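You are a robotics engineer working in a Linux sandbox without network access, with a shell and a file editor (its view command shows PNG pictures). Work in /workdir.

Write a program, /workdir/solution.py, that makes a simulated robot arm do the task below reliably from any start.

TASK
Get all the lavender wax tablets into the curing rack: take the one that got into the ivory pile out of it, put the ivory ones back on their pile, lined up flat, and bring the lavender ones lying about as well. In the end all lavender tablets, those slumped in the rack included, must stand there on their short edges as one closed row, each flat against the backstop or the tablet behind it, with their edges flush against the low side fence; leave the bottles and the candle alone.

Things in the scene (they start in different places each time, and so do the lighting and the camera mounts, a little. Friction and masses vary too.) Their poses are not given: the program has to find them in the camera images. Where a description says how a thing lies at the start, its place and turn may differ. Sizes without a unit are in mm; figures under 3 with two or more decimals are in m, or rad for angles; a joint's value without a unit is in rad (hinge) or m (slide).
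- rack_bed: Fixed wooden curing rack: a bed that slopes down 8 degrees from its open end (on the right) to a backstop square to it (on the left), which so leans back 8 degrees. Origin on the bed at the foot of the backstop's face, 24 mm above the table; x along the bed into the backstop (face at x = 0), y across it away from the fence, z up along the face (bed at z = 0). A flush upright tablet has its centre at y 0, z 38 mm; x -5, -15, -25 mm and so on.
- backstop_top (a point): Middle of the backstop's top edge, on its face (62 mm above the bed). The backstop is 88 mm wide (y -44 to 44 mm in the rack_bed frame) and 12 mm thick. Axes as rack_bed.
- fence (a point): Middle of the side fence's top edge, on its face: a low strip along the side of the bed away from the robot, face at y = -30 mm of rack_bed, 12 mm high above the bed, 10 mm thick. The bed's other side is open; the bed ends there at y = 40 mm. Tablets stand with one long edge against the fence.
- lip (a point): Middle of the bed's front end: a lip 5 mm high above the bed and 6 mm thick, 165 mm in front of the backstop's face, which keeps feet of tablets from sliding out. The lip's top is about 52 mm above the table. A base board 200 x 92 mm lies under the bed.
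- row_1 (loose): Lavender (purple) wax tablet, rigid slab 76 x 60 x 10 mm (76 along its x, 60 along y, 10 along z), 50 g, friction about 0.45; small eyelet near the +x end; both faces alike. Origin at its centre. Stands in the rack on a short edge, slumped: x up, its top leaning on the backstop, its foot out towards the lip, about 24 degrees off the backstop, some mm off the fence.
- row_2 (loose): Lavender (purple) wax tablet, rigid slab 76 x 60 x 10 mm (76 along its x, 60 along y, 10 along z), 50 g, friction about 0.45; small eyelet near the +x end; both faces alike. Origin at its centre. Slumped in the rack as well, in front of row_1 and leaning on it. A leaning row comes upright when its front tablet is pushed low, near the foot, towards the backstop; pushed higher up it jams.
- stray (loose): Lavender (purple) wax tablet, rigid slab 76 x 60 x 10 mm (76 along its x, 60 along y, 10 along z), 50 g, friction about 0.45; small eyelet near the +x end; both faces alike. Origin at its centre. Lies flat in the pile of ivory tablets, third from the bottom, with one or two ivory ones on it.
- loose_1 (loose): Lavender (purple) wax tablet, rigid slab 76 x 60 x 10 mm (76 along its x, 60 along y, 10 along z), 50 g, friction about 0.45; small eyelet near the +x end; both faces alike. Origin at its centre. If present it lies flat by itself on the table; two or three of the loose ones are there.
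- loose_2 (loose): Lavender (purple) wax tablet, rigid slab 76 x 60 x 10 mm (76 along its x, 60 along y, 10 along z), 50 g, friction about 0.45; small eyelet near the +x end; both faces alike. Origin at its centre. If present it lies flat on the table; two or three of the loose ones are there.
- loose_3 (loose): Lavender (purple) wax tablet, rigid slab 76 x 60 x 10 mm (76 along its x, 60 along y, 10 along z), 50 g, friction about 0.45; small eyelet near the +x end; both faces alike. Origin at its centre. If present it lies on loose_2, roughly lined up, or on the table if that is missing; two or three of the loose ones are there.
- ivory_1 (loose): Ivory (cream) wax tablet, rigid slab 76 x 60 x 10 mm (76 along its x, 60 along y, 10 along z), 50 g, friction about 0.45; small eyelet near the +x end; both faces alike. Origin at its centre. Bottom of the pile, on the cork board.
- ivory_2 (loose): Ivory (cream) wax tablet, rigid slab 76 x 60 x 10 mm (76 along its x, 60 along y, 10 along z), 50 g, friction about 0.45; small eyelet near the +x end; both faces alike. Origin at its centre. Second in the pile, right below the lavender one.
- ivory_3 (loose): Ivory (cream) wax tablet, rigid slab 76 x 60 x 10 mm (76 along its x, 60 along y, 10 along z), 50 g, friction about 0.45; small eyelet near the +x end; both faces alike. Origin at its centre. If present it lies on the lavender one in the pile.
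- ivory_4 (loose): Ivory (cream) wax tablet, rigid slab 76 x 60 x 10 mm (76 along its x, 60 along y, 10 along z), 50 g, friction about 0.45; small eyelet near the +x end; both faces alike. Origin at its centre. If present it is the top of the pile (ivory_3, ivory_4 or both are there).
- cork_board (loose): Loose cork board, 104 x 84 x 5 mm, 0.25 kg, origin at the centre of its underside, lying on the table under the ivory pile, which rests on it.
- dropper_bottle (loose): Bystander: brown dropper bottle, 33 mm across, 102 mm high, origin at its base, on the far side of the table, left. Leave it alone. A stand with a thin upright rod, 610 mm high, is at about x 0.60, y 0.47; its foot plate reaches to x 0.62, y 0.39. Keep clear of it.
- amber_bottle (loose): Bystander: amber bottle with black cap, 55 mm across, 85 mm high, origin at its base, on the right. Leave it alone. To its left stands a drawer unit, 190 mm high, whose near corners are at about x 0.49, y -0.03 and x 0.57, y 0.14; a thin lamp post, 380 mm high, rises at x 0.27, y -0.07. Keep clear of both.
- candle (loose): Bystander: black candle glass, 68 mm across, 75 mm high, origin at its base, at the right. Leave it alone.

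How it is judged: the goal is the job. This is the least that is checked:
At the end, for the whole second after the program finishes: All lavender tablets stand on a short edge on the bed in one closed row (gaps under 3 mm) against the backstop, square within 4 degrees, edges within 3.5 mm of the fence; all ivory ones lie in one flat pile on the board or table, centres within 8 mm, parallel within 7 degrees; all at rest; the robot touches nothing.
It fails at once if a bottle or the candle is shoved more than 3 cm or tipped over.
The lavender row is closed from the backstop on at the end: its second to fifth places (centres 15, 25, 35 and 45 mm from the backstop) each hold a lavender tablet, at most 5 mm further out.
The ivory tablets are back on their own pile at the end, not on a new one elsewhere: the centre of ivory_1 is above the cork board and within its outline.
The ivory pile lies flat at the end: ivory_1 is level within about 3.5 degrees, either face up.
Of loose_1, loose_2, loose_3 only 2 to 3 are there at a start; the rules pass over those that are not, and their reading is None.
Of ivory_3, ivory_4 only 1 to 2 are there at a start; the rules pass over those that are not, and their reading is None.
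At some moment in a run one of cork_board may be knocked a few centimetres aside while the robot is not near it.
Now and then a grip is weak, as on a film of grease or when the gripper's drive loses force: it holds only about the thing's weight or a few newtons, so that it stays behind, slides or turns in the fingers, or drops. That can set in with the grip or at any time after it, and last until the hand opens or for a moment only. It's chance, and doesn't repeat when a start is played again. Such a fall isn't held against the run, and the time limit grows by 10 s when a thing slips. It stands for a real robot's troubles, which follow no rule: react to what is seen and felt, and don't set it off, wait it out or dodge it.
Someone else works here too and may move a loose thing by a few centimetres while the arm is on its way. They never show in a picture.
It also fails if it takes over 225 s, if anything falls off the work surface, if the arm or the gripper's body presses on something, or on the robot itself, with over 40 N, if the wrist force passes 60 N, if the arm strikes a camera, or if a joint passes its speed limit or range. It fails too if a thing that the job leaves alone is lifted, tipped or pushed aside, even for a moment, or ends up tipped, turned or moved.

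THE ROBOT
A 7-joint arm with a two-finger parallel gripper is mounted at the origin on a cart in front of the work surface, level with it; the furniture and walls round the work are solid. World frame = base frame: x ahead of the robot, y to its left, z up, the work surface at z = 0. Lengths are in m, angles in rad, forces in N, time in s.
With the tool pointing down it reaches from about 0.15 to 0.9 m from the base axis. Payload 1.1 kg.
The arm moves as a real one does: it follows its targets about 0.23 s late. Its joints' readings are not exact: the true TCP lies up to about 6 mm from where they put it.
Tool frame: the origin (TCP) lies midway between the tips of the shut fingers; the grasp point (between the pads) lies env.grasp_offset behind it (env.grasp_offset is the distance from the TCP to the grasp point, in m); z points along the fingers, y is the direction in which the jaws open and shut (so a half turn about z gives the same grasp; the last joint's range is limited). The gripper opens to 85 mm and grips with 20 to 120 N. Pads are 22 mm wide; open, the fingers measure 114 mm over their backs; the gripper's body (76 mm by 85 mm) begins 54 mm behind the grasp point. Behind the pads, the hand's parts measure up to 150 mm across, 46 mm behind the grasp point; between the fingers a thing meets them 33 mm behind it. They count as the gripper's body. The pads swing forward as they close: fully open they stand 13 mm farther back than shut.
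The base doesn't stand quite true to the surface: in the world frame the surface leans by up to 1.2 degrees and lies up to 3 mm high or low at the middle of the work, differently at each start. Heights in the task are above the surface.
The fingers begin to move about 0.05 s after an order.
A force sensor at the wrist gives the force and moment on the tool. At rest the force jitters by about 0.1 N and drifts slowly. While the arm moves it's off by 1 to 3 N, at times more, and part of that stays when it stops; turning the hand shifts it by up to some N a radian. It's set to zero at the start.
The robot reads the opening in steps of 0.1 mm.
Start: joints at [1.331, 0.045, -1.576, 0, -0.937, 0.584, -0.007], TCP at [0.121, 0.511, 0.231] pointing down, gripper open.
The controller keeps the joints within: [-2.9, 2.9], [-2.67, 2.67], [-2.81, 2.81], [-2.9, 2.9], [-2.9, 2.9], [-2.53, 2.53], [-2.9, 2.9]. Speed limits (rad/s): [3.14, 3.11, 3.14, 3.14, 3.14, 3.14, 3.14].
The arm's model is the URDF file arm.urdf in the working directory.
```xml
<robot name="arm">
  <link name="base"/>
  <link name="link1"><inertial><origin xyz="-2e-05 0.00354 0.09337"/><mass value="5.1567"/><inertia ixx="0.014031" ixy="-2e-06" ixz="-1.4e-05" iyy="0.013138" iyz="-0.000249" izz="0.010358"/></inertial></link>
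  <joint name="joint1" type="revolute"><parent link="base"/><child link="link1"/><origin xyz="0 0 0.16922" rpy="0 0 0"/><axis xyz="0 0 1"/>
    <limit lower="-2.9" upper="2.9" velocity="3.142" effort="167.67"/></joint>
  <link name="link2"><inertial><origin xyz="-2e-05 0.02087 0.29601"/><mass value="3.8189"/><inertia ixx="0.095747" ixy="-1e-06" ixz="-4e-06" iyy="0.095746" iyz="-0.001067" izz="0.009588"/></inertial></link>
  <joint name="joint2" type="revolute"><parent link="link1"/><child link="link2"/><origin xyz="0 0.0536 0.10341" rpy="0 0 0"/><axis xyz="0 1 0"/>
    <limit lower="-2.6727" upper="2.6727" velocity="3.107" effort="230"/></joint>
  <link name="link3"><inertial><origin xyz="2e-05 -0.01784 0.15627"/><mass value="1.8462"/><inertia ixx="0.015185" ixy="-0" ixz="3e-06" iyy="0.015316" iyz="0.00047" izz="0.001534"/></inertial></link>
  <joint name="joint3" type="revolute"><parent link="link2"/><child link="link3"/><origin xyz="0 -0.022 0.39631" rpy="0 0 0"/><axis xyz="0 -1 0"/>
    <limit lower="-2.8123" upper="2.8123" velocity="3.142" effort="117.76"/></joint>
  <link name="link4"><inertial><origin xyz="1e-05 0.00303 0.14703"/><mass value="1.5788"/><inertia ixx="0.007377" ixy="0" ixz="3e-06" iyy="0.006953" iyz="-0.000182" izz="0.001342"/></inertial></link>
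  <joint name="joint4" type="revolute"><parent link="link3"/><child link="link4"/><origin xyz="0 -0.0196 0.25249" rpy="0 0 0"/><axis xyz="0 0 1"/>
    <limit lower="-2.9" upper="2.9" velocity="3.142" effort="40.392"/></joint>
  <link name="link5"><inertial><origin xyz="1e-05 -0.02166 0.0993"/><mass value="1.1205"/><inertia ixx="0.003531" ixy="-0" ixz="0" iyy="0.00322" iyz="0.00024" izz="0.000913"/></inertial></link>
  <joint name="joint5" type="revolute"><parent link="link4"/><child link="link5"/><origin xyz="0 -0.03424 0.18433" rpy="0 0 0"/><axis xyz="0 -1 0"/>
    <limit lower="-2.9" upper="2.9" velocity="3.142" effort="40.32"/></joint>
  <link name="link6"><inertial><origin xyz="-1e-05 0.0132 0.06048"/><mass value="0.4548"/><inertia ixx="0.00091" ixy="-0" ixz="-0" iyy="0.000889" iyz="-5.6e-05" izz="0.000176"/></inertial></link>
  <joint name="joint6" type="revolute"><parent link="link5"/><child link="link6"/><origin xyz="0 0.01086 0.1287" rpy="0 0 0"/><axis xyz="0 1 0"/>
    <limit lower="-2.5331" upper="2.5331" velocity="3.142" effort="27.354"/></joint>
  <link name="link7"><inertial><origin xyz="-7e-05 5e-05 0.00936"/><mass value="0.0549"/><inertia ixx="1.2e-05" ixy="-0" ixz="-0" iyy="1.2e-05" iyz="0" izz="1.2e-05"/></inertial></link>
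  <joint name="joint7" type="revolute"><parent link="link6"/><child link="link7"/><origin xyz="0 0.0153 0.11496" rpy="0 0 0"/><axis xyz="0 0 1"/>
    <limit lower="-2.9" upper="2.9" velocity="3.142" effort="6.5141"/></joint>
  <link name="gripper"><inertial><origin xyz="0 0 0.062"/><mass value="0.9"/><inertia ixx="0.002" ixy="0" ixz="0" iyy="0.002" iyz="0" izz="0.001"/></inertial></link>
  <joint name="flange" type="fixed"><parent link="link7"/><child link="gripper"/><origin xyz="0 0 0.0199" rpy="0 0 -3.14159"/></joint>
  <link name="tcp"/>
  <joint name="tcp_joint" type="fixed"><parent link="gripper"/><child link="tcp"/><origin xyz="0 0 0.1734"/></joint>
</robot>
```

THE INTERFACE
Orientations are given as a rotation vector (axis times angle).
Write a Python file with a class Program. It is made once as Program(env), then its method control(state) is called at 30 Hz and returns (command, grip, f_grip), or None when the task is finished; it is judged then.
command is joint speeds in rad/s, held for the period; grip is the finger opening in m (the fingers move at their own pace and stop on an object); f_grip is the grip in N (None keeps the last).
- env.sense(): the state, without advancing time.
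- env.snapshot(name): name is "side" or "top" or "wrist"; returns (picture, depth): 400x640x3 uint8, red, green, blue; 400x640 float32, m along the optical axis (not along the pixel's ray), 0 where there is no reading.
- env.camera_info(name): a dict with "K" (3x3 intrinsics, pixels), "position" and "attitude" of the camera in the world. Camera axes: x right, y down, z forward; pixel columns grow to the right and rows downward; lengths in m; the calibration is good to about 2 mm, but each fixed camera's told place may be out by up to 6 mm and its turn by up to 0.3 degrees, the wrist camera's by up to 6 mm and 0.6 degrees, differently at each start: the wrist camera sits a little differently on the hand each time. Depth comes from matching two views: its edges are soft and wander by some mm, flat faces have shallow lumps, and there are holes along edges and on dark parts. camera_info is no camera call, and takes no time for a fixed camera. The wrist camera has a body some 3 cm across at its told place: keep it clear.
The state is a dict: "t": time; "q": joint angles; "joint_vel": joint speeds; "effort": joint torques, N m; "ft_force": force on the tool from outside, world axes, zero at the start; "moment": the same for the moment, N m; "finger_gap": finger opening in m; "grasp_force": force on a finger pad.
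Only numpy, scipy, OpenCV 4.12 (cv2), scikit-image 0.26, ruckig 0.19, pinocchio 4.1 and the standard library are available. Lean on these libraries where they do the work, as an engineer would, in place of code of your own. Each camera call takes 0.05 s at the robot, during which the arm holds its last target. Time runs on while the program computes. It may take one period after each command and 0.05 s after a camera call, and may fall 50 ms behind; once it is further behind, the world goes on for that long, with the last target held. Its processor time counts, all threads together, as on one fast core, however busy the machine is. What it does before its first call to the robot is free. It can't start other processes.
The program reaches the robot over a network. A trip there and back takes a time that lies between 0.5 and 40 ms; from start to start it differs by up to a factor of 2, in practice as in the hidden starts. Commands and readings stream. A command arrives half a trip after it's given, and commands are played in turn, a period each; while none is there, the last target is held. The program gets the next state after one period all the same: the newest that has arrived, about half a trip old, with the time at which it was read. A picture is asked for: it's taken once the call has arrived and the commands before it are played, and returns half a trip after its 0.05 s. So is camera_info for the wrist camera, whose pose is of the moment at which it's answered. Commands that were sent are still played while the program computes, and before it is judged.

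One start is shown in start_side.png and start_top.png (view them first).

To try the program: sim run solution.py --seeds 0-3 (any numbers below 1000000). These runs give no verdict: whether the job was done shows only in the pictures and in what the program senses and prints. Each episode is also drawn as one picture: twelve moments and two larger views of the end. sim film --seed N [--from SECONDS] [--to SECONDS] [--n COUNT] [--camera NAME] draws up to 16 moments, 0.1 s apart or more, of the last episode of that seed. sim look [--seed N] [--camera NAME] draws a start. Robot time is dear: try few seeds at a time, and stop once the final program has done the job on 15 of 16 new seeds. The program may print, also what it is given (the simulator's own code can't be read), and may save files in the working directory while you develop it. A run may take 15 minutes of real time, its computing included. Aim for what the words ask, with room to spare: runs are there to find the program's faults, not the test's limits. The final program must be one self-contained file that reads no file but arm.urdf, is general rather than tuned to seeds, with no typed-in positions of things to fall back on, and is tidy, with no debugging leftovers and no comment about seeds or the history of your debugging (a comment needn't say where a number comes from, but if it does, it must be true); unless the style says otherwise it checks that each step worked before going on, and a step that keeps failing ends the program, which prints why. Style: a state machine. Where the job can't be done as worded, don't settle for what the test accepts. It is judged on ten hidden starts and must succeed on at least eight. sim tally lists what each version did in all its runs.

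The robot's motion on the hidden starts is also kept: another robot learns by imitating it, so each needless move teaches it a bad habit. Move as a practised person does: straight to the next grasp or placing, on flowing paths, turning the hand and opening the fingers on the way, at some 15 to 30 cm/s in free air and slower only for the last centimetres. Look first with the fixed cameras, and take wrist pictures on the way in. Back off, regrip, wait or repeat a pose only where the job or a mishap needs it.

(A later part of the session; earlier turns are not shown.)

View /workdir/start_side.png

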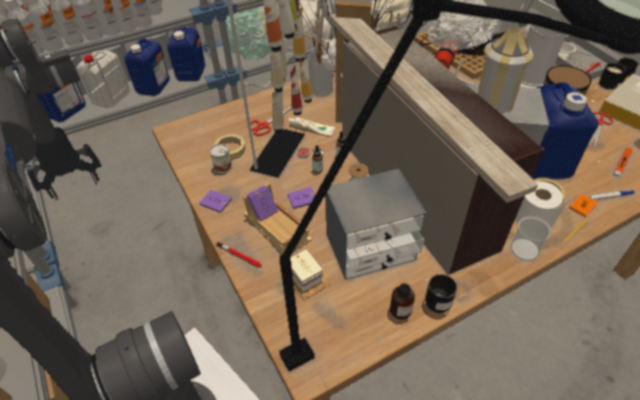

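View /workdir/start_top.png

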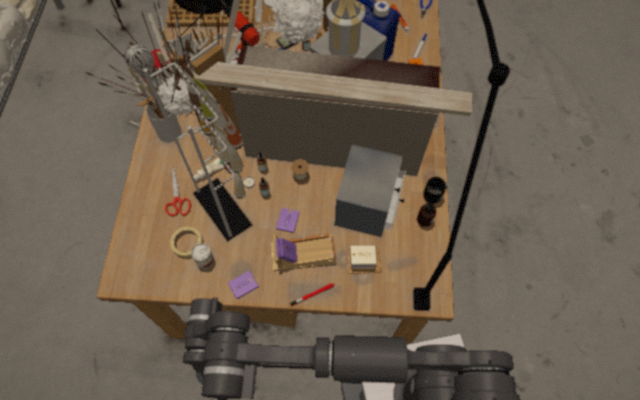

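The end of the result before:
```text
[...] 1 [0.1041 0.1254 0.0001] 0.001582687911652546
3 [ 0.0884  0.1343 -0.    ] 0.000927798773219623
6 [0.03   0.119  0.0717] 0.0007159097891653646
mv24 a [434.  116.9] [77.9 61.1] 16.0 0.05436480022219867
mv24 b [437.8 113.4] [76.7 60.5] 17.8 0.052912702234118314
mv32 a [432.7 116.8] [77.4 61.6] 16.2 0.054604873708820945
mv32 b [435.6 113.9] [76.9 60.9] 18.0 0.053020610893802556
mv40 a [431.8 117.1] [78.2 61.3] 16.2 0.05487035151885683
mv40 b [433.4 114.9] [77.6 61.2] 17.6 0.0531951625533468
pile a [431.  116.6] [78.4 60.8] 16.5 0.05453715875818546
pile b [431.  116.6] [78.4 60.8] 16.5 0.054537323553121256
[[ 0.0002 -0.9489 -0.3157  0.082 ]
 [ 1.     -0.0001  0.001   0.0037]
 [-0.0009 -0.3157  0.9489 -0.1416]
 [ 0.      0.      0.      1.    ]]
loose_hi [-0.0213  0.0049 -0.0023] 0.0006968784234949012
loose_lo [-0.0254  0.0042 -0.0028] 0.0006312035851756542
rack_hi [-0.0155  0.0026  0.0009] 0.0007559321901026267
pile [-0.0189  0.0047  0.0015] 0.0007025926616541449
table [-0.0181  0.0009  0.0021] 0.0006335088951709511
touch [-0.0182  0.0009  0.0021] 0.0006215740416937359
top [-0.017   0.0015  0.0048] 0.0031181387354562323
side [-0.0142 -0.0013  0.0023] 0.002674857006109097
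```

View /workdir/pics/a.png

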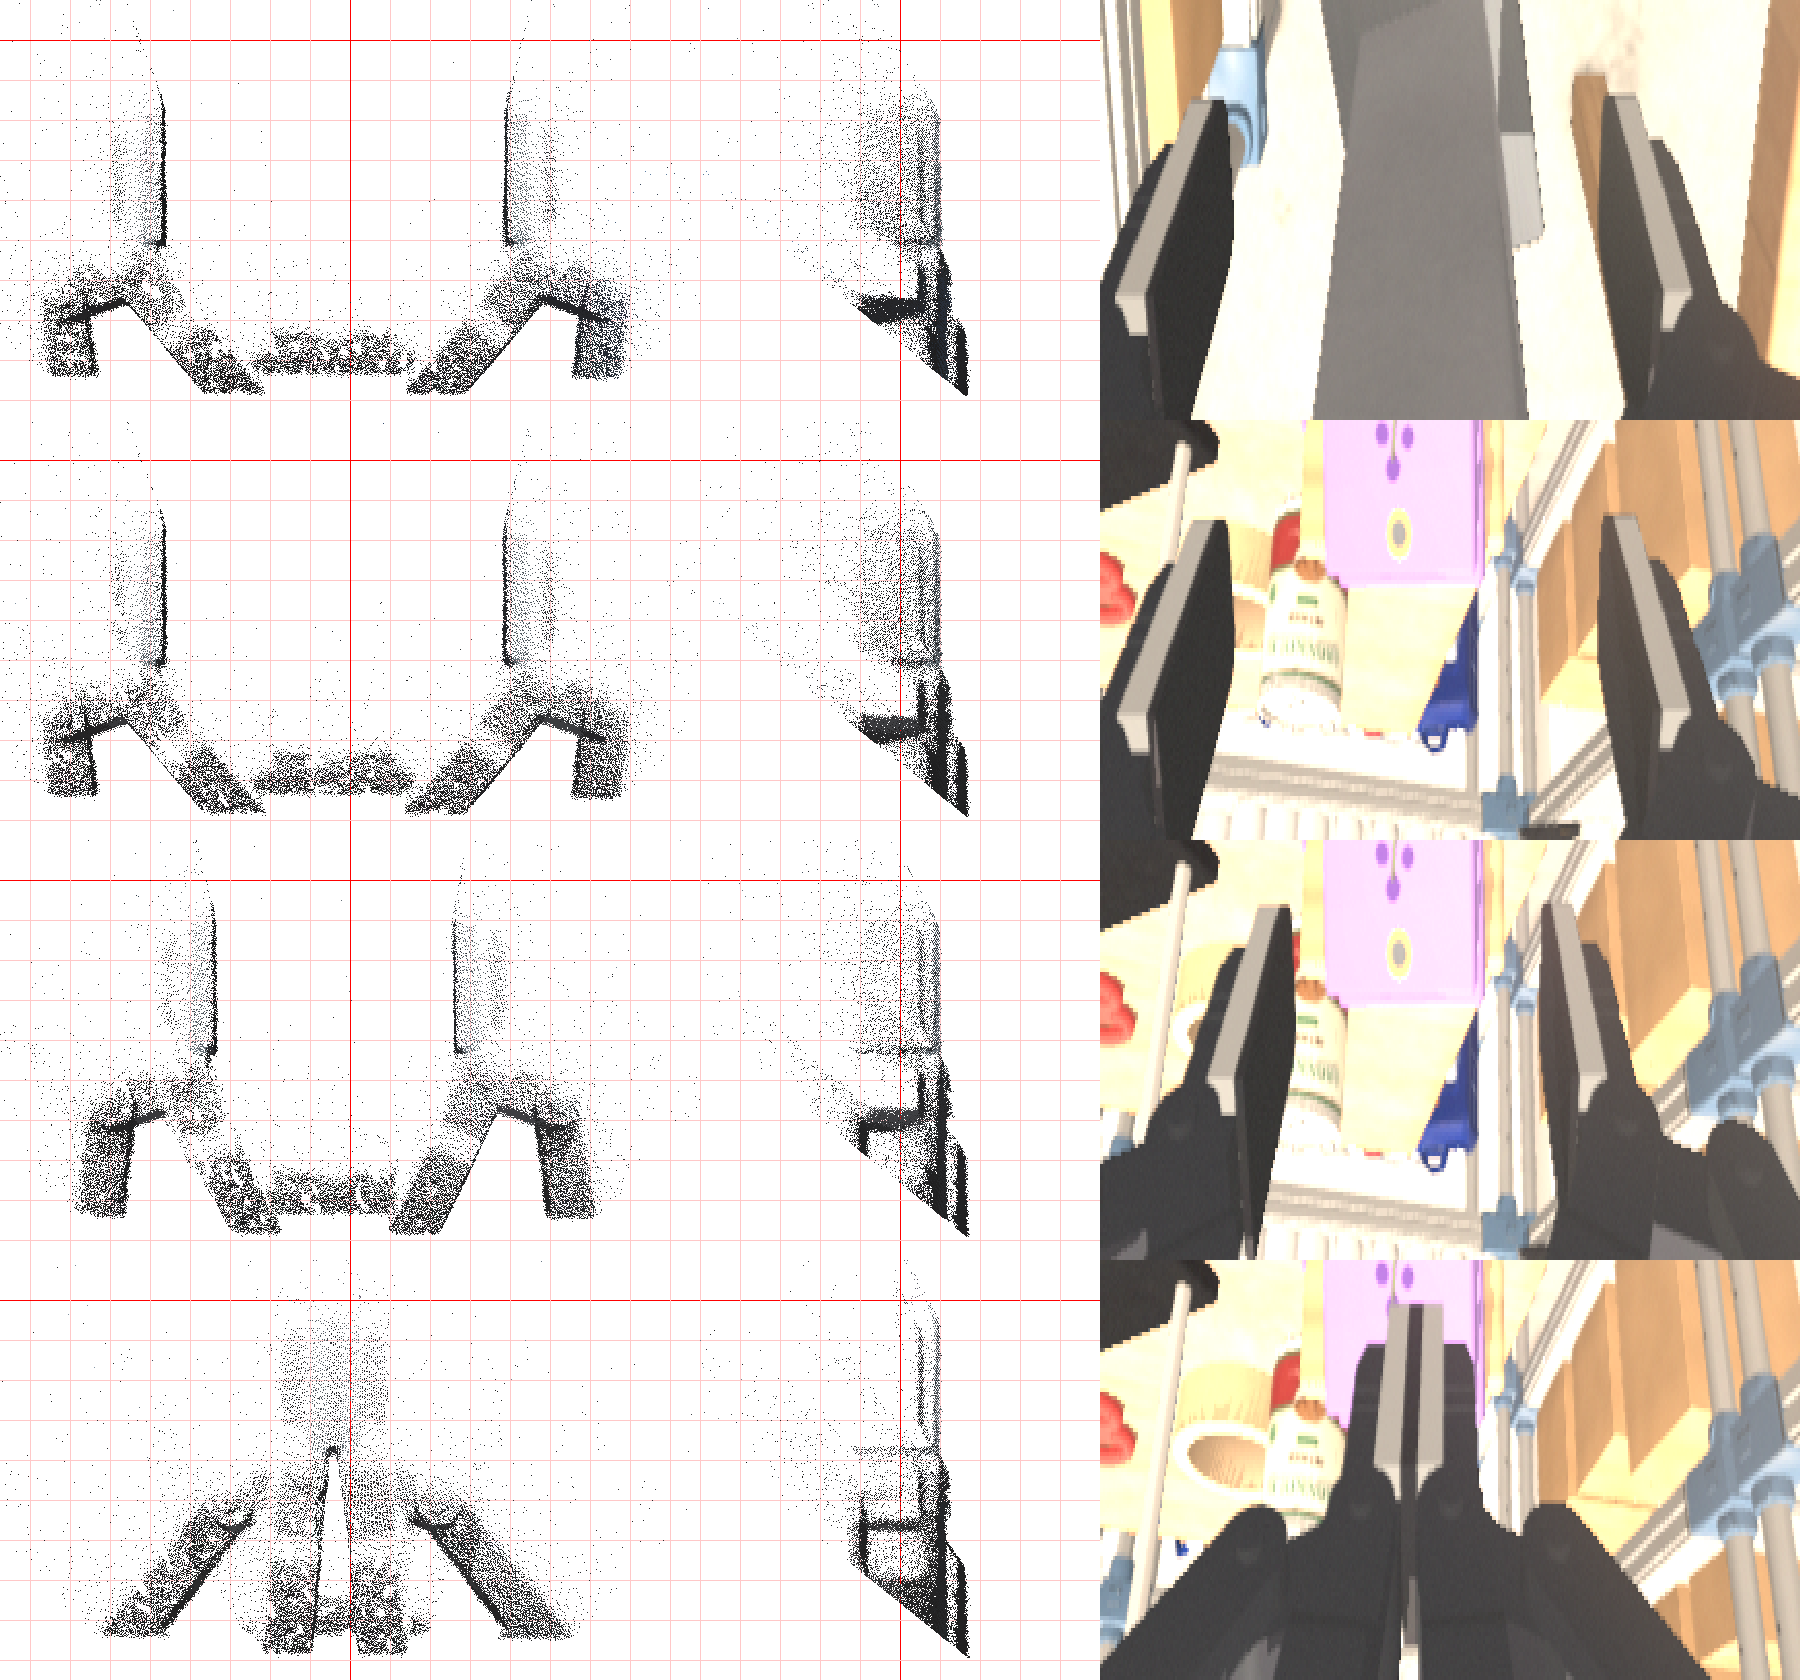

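```bash
cd /workdir; cat > dev/probe0.py <<'E'
import numpy as np, pickle, os
class Program:
    def __init__(s, env):
        d={'st':env.sense()}
        for n in ('top','side','wrist'):
            d[n]=env.snapshot(n)+(env.camera_info(n),)
        k=0
        while os.path.exists(f'data/p0_{k}.pkl'): k+=1
        pickle.dump(d,open(f'data/p0_{k}.pkl','wb'));print(k,env.sense()['t'])
    def control(s,st): return None
E
time sim run dev/probe0.py --seeds 2-25 | grep -v -e peaks -e printed | paste - -
```

```text
seed 2: ran (1.46 s)	    3 0.1583
seed 3: ran (1.46 s)	    2 0.1583
seed 4: ran (1.46 s)	    5 0.1583
seed 5: ran (1.46 s)	    4 0.1583
seed 6: ran (1.46 s)	    6 0.1583
seed 7: ran (1.46 s)	    8 0.1583
seed 8: ran (1.45 s)	    7 0.15
seed 9: ran (1.46 s)	    9 0.1583
seed 10: ran (1.46 s)	    10 0.1583
seed 11: ran (1.46 s)	    11 0.1583
seed 12: ran (1.46 s)	    12 0.1583
seed 13: ran (1.46 s)	    13 0.1583
seed 14: ran (1.46 s)	    14 0.1583
seed 15: ran (1.46 s)	    15 0.1583
seed 16: ran (1.45 s)	    17 0.15
seed 17: ran (1.46 s)	    16 0.1583
seed 18: ran (1.46 s)	    18 0.1583
seed 19: ran (1.46 s)	    19 0.1583
seed 20: ran (1.46 s)	    20 0.1583
seed 21: ran (1.46 s)	    21 0.1583
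seed 22: ran (1.46 s)	    23 0.1583
seed 23: ran (1.46 s)	    22 0.1583
seed 24: ran (1.46 s)	    24 0.1583
seed 25: ran (1.46 s)	    25 0.1583
24 run	

real	1m4.271s
user	0m0.062s
sys	0m0.022s
```

```bash
cd /workdir/data; sw(){ mv p0_$1.pkl t; mv p0_$2.pkl p0_$1.pkl; mv t p0_$2.pkl; }; sw 2 3; sw 4 5; sw 7 8; sw 16 17; sw 22 23; cd ..; cat > dev/v5.py <<'E'
from v3 import *
ims=[]
for k in range(26):
    d=pickle.load(open(f'data/p0_{k}.pkl','rb'))
    img,dep,info=d['wrist'];W=cloud(img,dep,info);T=fk(d['st']['q']);w=((W-T[:3,3])@T[:3,:3])[(dep>0)&(dep<.2)]*1000
    off=np.zeros(3)
    for it in range(4):
        p=w-off;x,y,z=p.T;m=8 if it==0 else 4 if it==1 else 2
        s=(abs(x)<6)&(z<-24)&(z>-44)
        l=np.median(y[s&(abs(y+42.6)<m)]);r=np.median(y[s&(abs(y-42.6)<m)])
        off[1]+=(l+r)/2
        p=w-off;x,y,z=p.T
        s=(abs(y)>44.5)&(abs(y)<50)&(z<-24)&(z>-44)&(x>0)
        xs=np.percentile(x[s],80)
        off[0]+=xs-11
        p=w-off;x,y,z=p.T
        s=(abs(y)>54)&(abs(y)<62)&(abs(x)<4)&(abs(z+67)<2*m)
        zk=np.median(z[s]+(abs(y[s])-58)*.33)
        off[2]+=zk+67
    s=(abs(y)>43)&(abs(y)<46)&(abs(x+1)<7)&(abs(z+50.5)<3)
    s2=(abs(y)>68)&(abs(y)<72)&(abs(z+80)<4)&(x>5);s3=(abs(y)<15)&(z<-72)&(z>-85)&(x>5)
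    print(k,off.round(2),'gap',round(r-l,2),'rear',np.median(z[s]).round(2),s.sum(),'link',np.median(x[s2]).round(2),'palm',np.median(x[s3]).round(2),s3.sum())
    img,dep,info=d['top'];P=cloud(img,dep,info);c=img.astype(float)
    ws=(P[...,0]>.33)&(P[...,0]<.7)&(P[...,1]>-.15)&(P[...,1]<.6)&(dep>0)
    lav=ws&(c[...,2]>1.1*c[...,1])&(c[...,0]>1.05*c[...,1]);iv=ws&(P[...,2]>.035)&(P[...,2]<.07)&(c[...,1]>.87*c[...,0])&(c[...,1]>120)&(P[...,1]<.17)
    print('     ',np.median(c[ws],0),np.median(c[lav],0),np.median(c[iv],0),iv.sum())
    ims.append(cv2.resize(d['side'][0][150:330,170:450,::-1],None,fx=1.25,fy=1.25))
cv2.imwrite('pics/a.png',np.vstack([np.hstack(ims[i:i+5]) for i in range(0,25,5)]))
E
python dev/v5.py
```

View /workdir/pics/a.png

```text
0 [-2.16  2.19 -0.94] gap 85.48 rear -50.8 188 link 11.9 palm 10.56 2298
      [158. 129.  99.] [133.  99. 144.] [209. 193. 161.] 541
1 [-1.48 -3.77  0.08] gap 85.62 rear -50.47 166 link 12.03 palm 10.7 2680
      [157. 125.  89.] [130.  94. 131.] [206. 197. 157.] 521
2 [-3.43  0.85  1.56] gap 85.48 rear -50.76 147 link 11.76 palm 10.57 2805
      [164. 132.  98.] [123.  88. 133.] [209. 196. 161.] 520
3 [ 1.57  0.5  -1.49] gap 85.36 rear -50.95 149 link 11.79 palm 10.68 3354
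      [163. 132. 102.] [134. 101. 144.] [215. 201. 171.] 387
4 [2.26 0.24 5.28] gap 85.17 rear -50.65 63 link 11.93 palm 10.74 2929
      [173. 145. 111.] [145.  109.  157.5] [193. 193. 184.] 545
5 [5.18 1.58 3.71] gap 85.24 rear -50.72 77 link 11.62 palm 10.51 2896
      [183. 147. 107.] [156. 115. 158.] [170. 176. 177.] 337
6 [ 1.27  1.98 -3.61] gap 85.19 rear -50.78 180 link 11.88 palm 10.55 2605
      [157. 128.  99.] [143. 111. 154.] [175. 172. 170.] 517
7 [ 1.35 -1.64 -0.57] gap 85.2 rear -50.73 155 link 11.68 palm 10.58 3227
      [158. 127.  96.] [129.  95. 139.] [183. 182. 165.] 526
8 [-0.4  -2.12 -0.31] gap 85.5 rear -50.67 132 link 11.91 palm 10.67 3060
      [183. 145. 102.] [123.   86.  118.5] [195. 199. 176.] 428
9 [ 1.23  2.54 -0.85] gap 85.02 rear -50.8 137 link 11.46 palm 10.27 3200
      [174. 141. 107.] [154. 117. 156.] [199. 199. 191.] 511
10 [-2.69 -3.54  3.91] gap 85.41 rear -50.86 138 link 11.68 palm 10.53 2798
      [163. 130.  97.] [139. 102. 141.] [209. 193. 161.] 549
11 [-4.27  1.68  3.29] gap 85.97 rear -50.44 182 link 11.91 palm 10.8 3273
      [147. 123.  93.] [95. 65. 92.] [206. 191. 160.] 465
12 [ 3.01 -0.19 -2.43] gap 85.63 rear -50.79 173 link 11.74 palm 10.65 3334
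      [172. 142. 110.] [150. 117. 158.] [203. 202. 188.] 442
13 [ 1.05  3.05 -1.84] gap 85.42 rear -50.87 147 link 11.49 palm 10.29 3001
      [159. 130. 100.] [129.5 100.  140. ] [208. 200. 168.] 503
14 [-1.69  1.63  0.18] gap 85.59 rear -50.89 186 link 11.55 palm 10.37 2725
      [165. 131.  98.] [134.  97. 141.] [214. 196. 163.] 533
15 [ 2.3  -5.16 -2.89] gap 85.36 rear -50.81 170 link 12.09 palm 11.04 3307
      [181. 150. 113.] [164. 127. 170.] [195. 192. 186.] 499
16 [-2.19 -1.03 -1.96] gap 85.76 rear -50.68 242 link 11.88 palm 10.47 2191
      [177. 145. 109.] [130.  96. 138.] [198. 200. 188.] 480
17 [ 4.66 -0.89 -2.41] gap 85.42 rear -50.7 196 link 11.67 palm 10.52 3898
      [151. 116.  81.] [140. 102. 132.] [184. 184. 146.] 483
18 [-2.07  1.04 -3.51] gap 85.13 rear -50.66 131 link 11.88 palm 10.2 1613
      [157. 125.  92.] [125.  90. 131.] [207.  189.  156.5] 368
19 [-0.27 -2.9   0.78] gap 85.29 rear -50.94 150 link 11.28 palm 10.16 3055
      [158. 126.  94.] [131.  97. 138.] [196. 192. 162.] 530
20 [ 0.98  0.47 -0.74] gap 86.09 rear -50.58 234 link 12.07 palm 10.83 3489
      [138. 112.  85.] [120.  88. 135.] [184. 169. 136.] 427
21 [ 2.87  0.04 -0.33] gap 85.51 rear -50.81 131 link 11.61 palm 10.62 3336
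      [161. 133. 104.] [140. 106. 150.] [197. 195. 174.] 355
22 [-1.21  0.91  2.72] gap 85.22 rear -50.9 117 link 11.51 palm 10.32 2826
      [178. 144. 109.] [148. 109. 155.] [198. 189. 139.] 851
23 [-0.15  0.63 -3.84] gap 85.46 rear -50.77 183 link 12.04 palm 10.62 2404
      [133. 108.  78.] [114.  80. 116.] [197. 179. 140.] 433
24 [ 5.5  -4.36  3.24] gap 85.63 rear -50.93 59 link 11.61 palm 10.37 3054
      [170. 141. 107.] [151. 117. 159.] [181. 179. 174.] 438
25 [-1.51 -3.47  0.19] gap 85.3 rear -50.97 156 link 11.51 palm 10.3 2644
      [147. 123.  97.] [144. 108. 149.] [205. 196. 164.] 479
```

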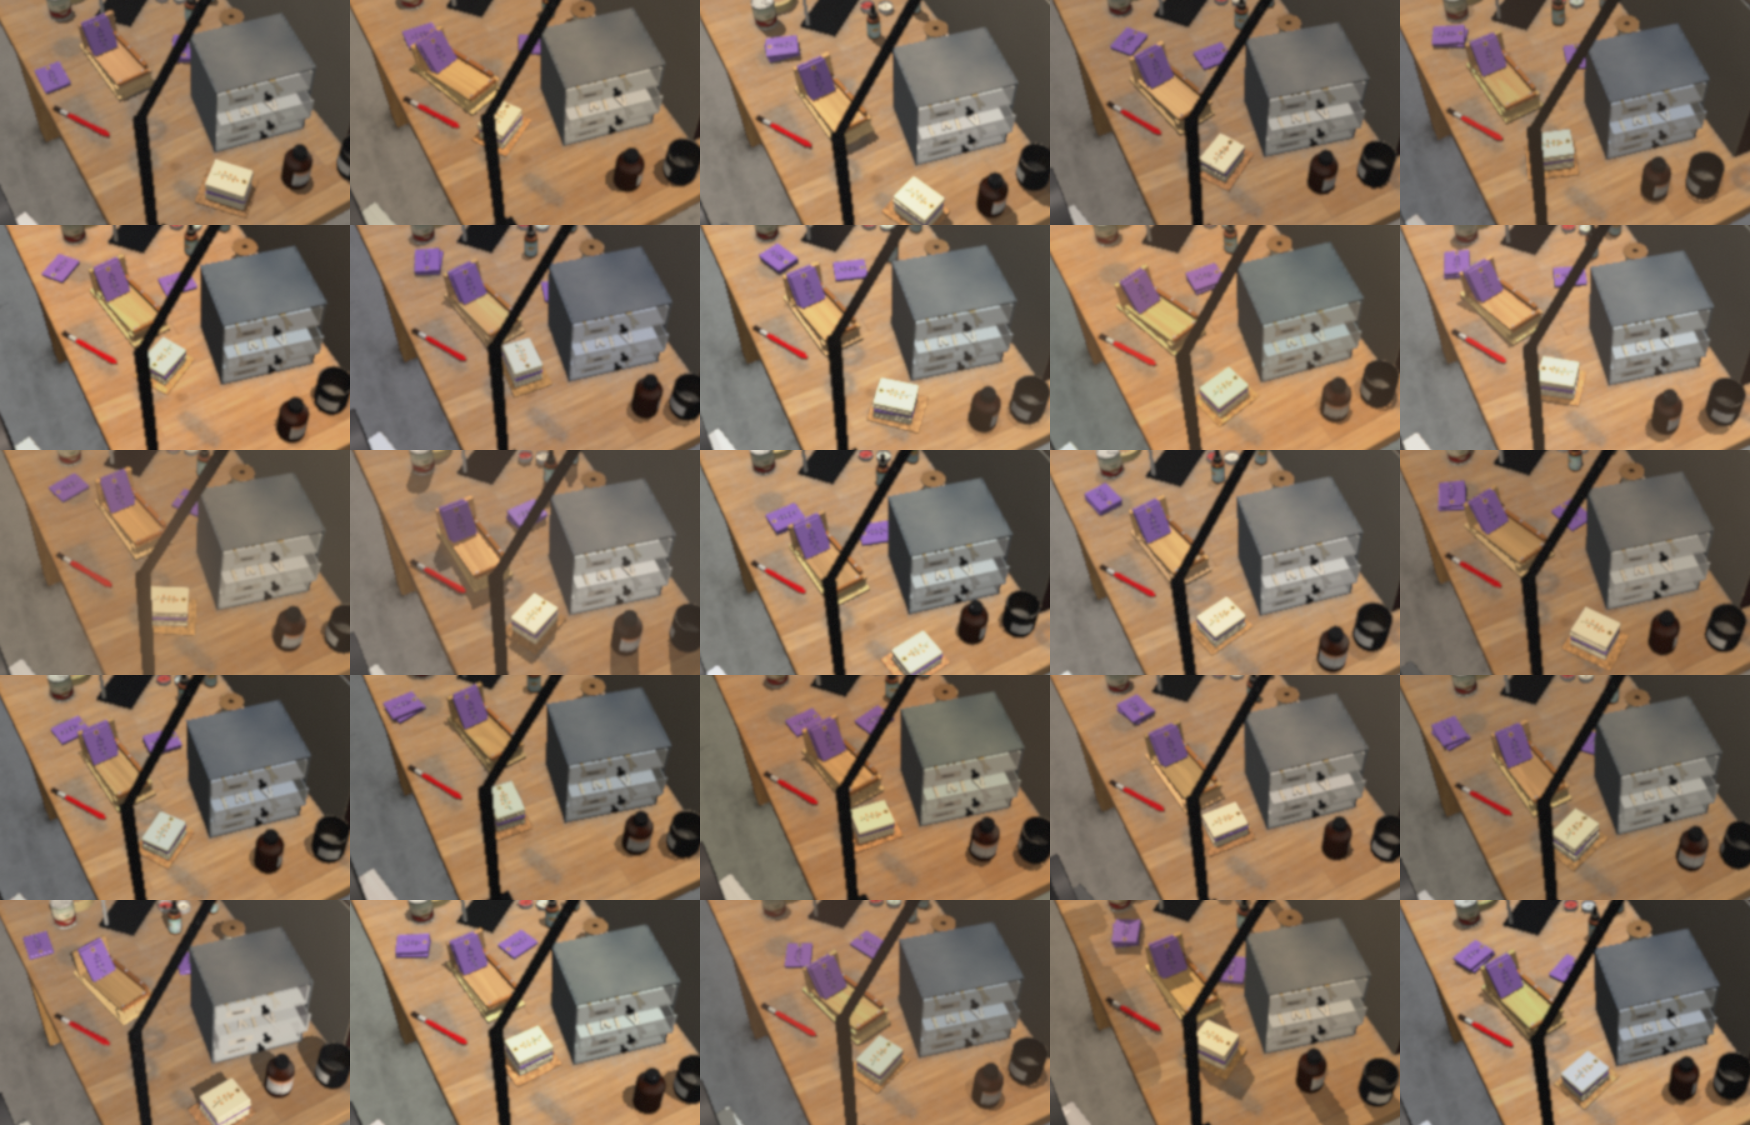

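```bash
cd /workdir; cat > dev/v6.py <<'E'
from v3 import *
from scipy.optimize import least_squares
P={p['tag']:p for p in pics}
boxes=[((-.171,-.04,-.05),(0,.04,0)),((-.15,-.04,-.02),(0,-.03,.012)),((-.171,-.03,-.02),(-.165,.04,.005)),((0,-.044,-.02),(.012,.044,.062))]
def sdf(p):
    o=[]
    for lo,hi in boxes:
        d=np.maximum(np.array(lo)-p,p-hi);o.append(np.linalg.norm(np.maximum(d,0),axis=1)+np.minimum(d.max(1),0))
    return np.min(o,0)
out=[]
for tag in('loose_hi','rack_hi','rack_lo','pile'):
    p=P[tag];W=cloud(p['img'],p['dep'],p['info']);c=p['img'].astype(float);lav=(c[...,2]>1.1*c[...,1])&(c[...,0]>1.05*c[...,1])
    R0=(Rot.from_euler('z',88,degrees=True)*Rot.from_euler('y',8,degrees=True));p0=np.array([.435,.365,.018])
    f=lambda x,w:(Rot.from_rotvec(x[3:])*R0).inv().apply(w-p0-x[:3])
    x=np.zeros(6);w=W[(p['dep']>0)&~lav&(W[...,2]>.012)][::3]
    for th in(.025,.01,.004,.002):
        ww=w[abs(sdf(f(x,w)))<th][::3];x=least_squares(lambda x:sdf(f(x,ww)),x,loss='cauchy',f_scale=th/4).x
    print(tag,p0+x[:3],np.degrees(x[3:]))
    w=f(x,W[p['dep']>0]);cc=p['img'][p['dep']>0][:,::-1];s=(w[:,0]>-.21)&(w[:,0]<.05)&(abs(w[:,1])<.06);w=w[s];cc=cc[s]
    def pl(a,b,s,W_,ox):
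        im=np.full((440,W_,3),255,np.uint8)
        for g in range(-25,25):
            cv2.line(im,(ox+g*30,0),(ox+g*30,440),(220,220,255) if g else (0,0,255));cv2.line(im,(0,250+g*30),(W_,250+g*30),(220,220,255) if g else (0,0,255))
        u=(w[s,a]*3000+ox).astype(int);v=(250-w[s,b]*3000).astype(int);ok=(u>=0)&(u<W_)&(v>=0)&(v<440);im[v[ok],u[ok]]=cc[s][ok]*.7;return im
    out.append(np.hstack([pl(0,2,w[:,0]<1,780,630),pl(1,2,w[:,0]<-.06,340,170),pl(0,1,w[:,2]>.003,780,630)]))
cv2.imwrite('pics/a.png',np.vstack(out))
E
python dev/v6.py
```

View /workdir/pics/a.png

```text
loose_hi [0.4457 0.3622 0.0203] [0.4099 1.2868 5.4561]
rack_hi [0.456  0.3606 0.0231] [0.1987 0.8514 5.2842]
rack_lo [0.4546 0.3581 0.0228] [0.1136 1.1619 4.9909]
pile [0.4475 0.3643 0.0239] [0.2457 1.103  5.8042]
```

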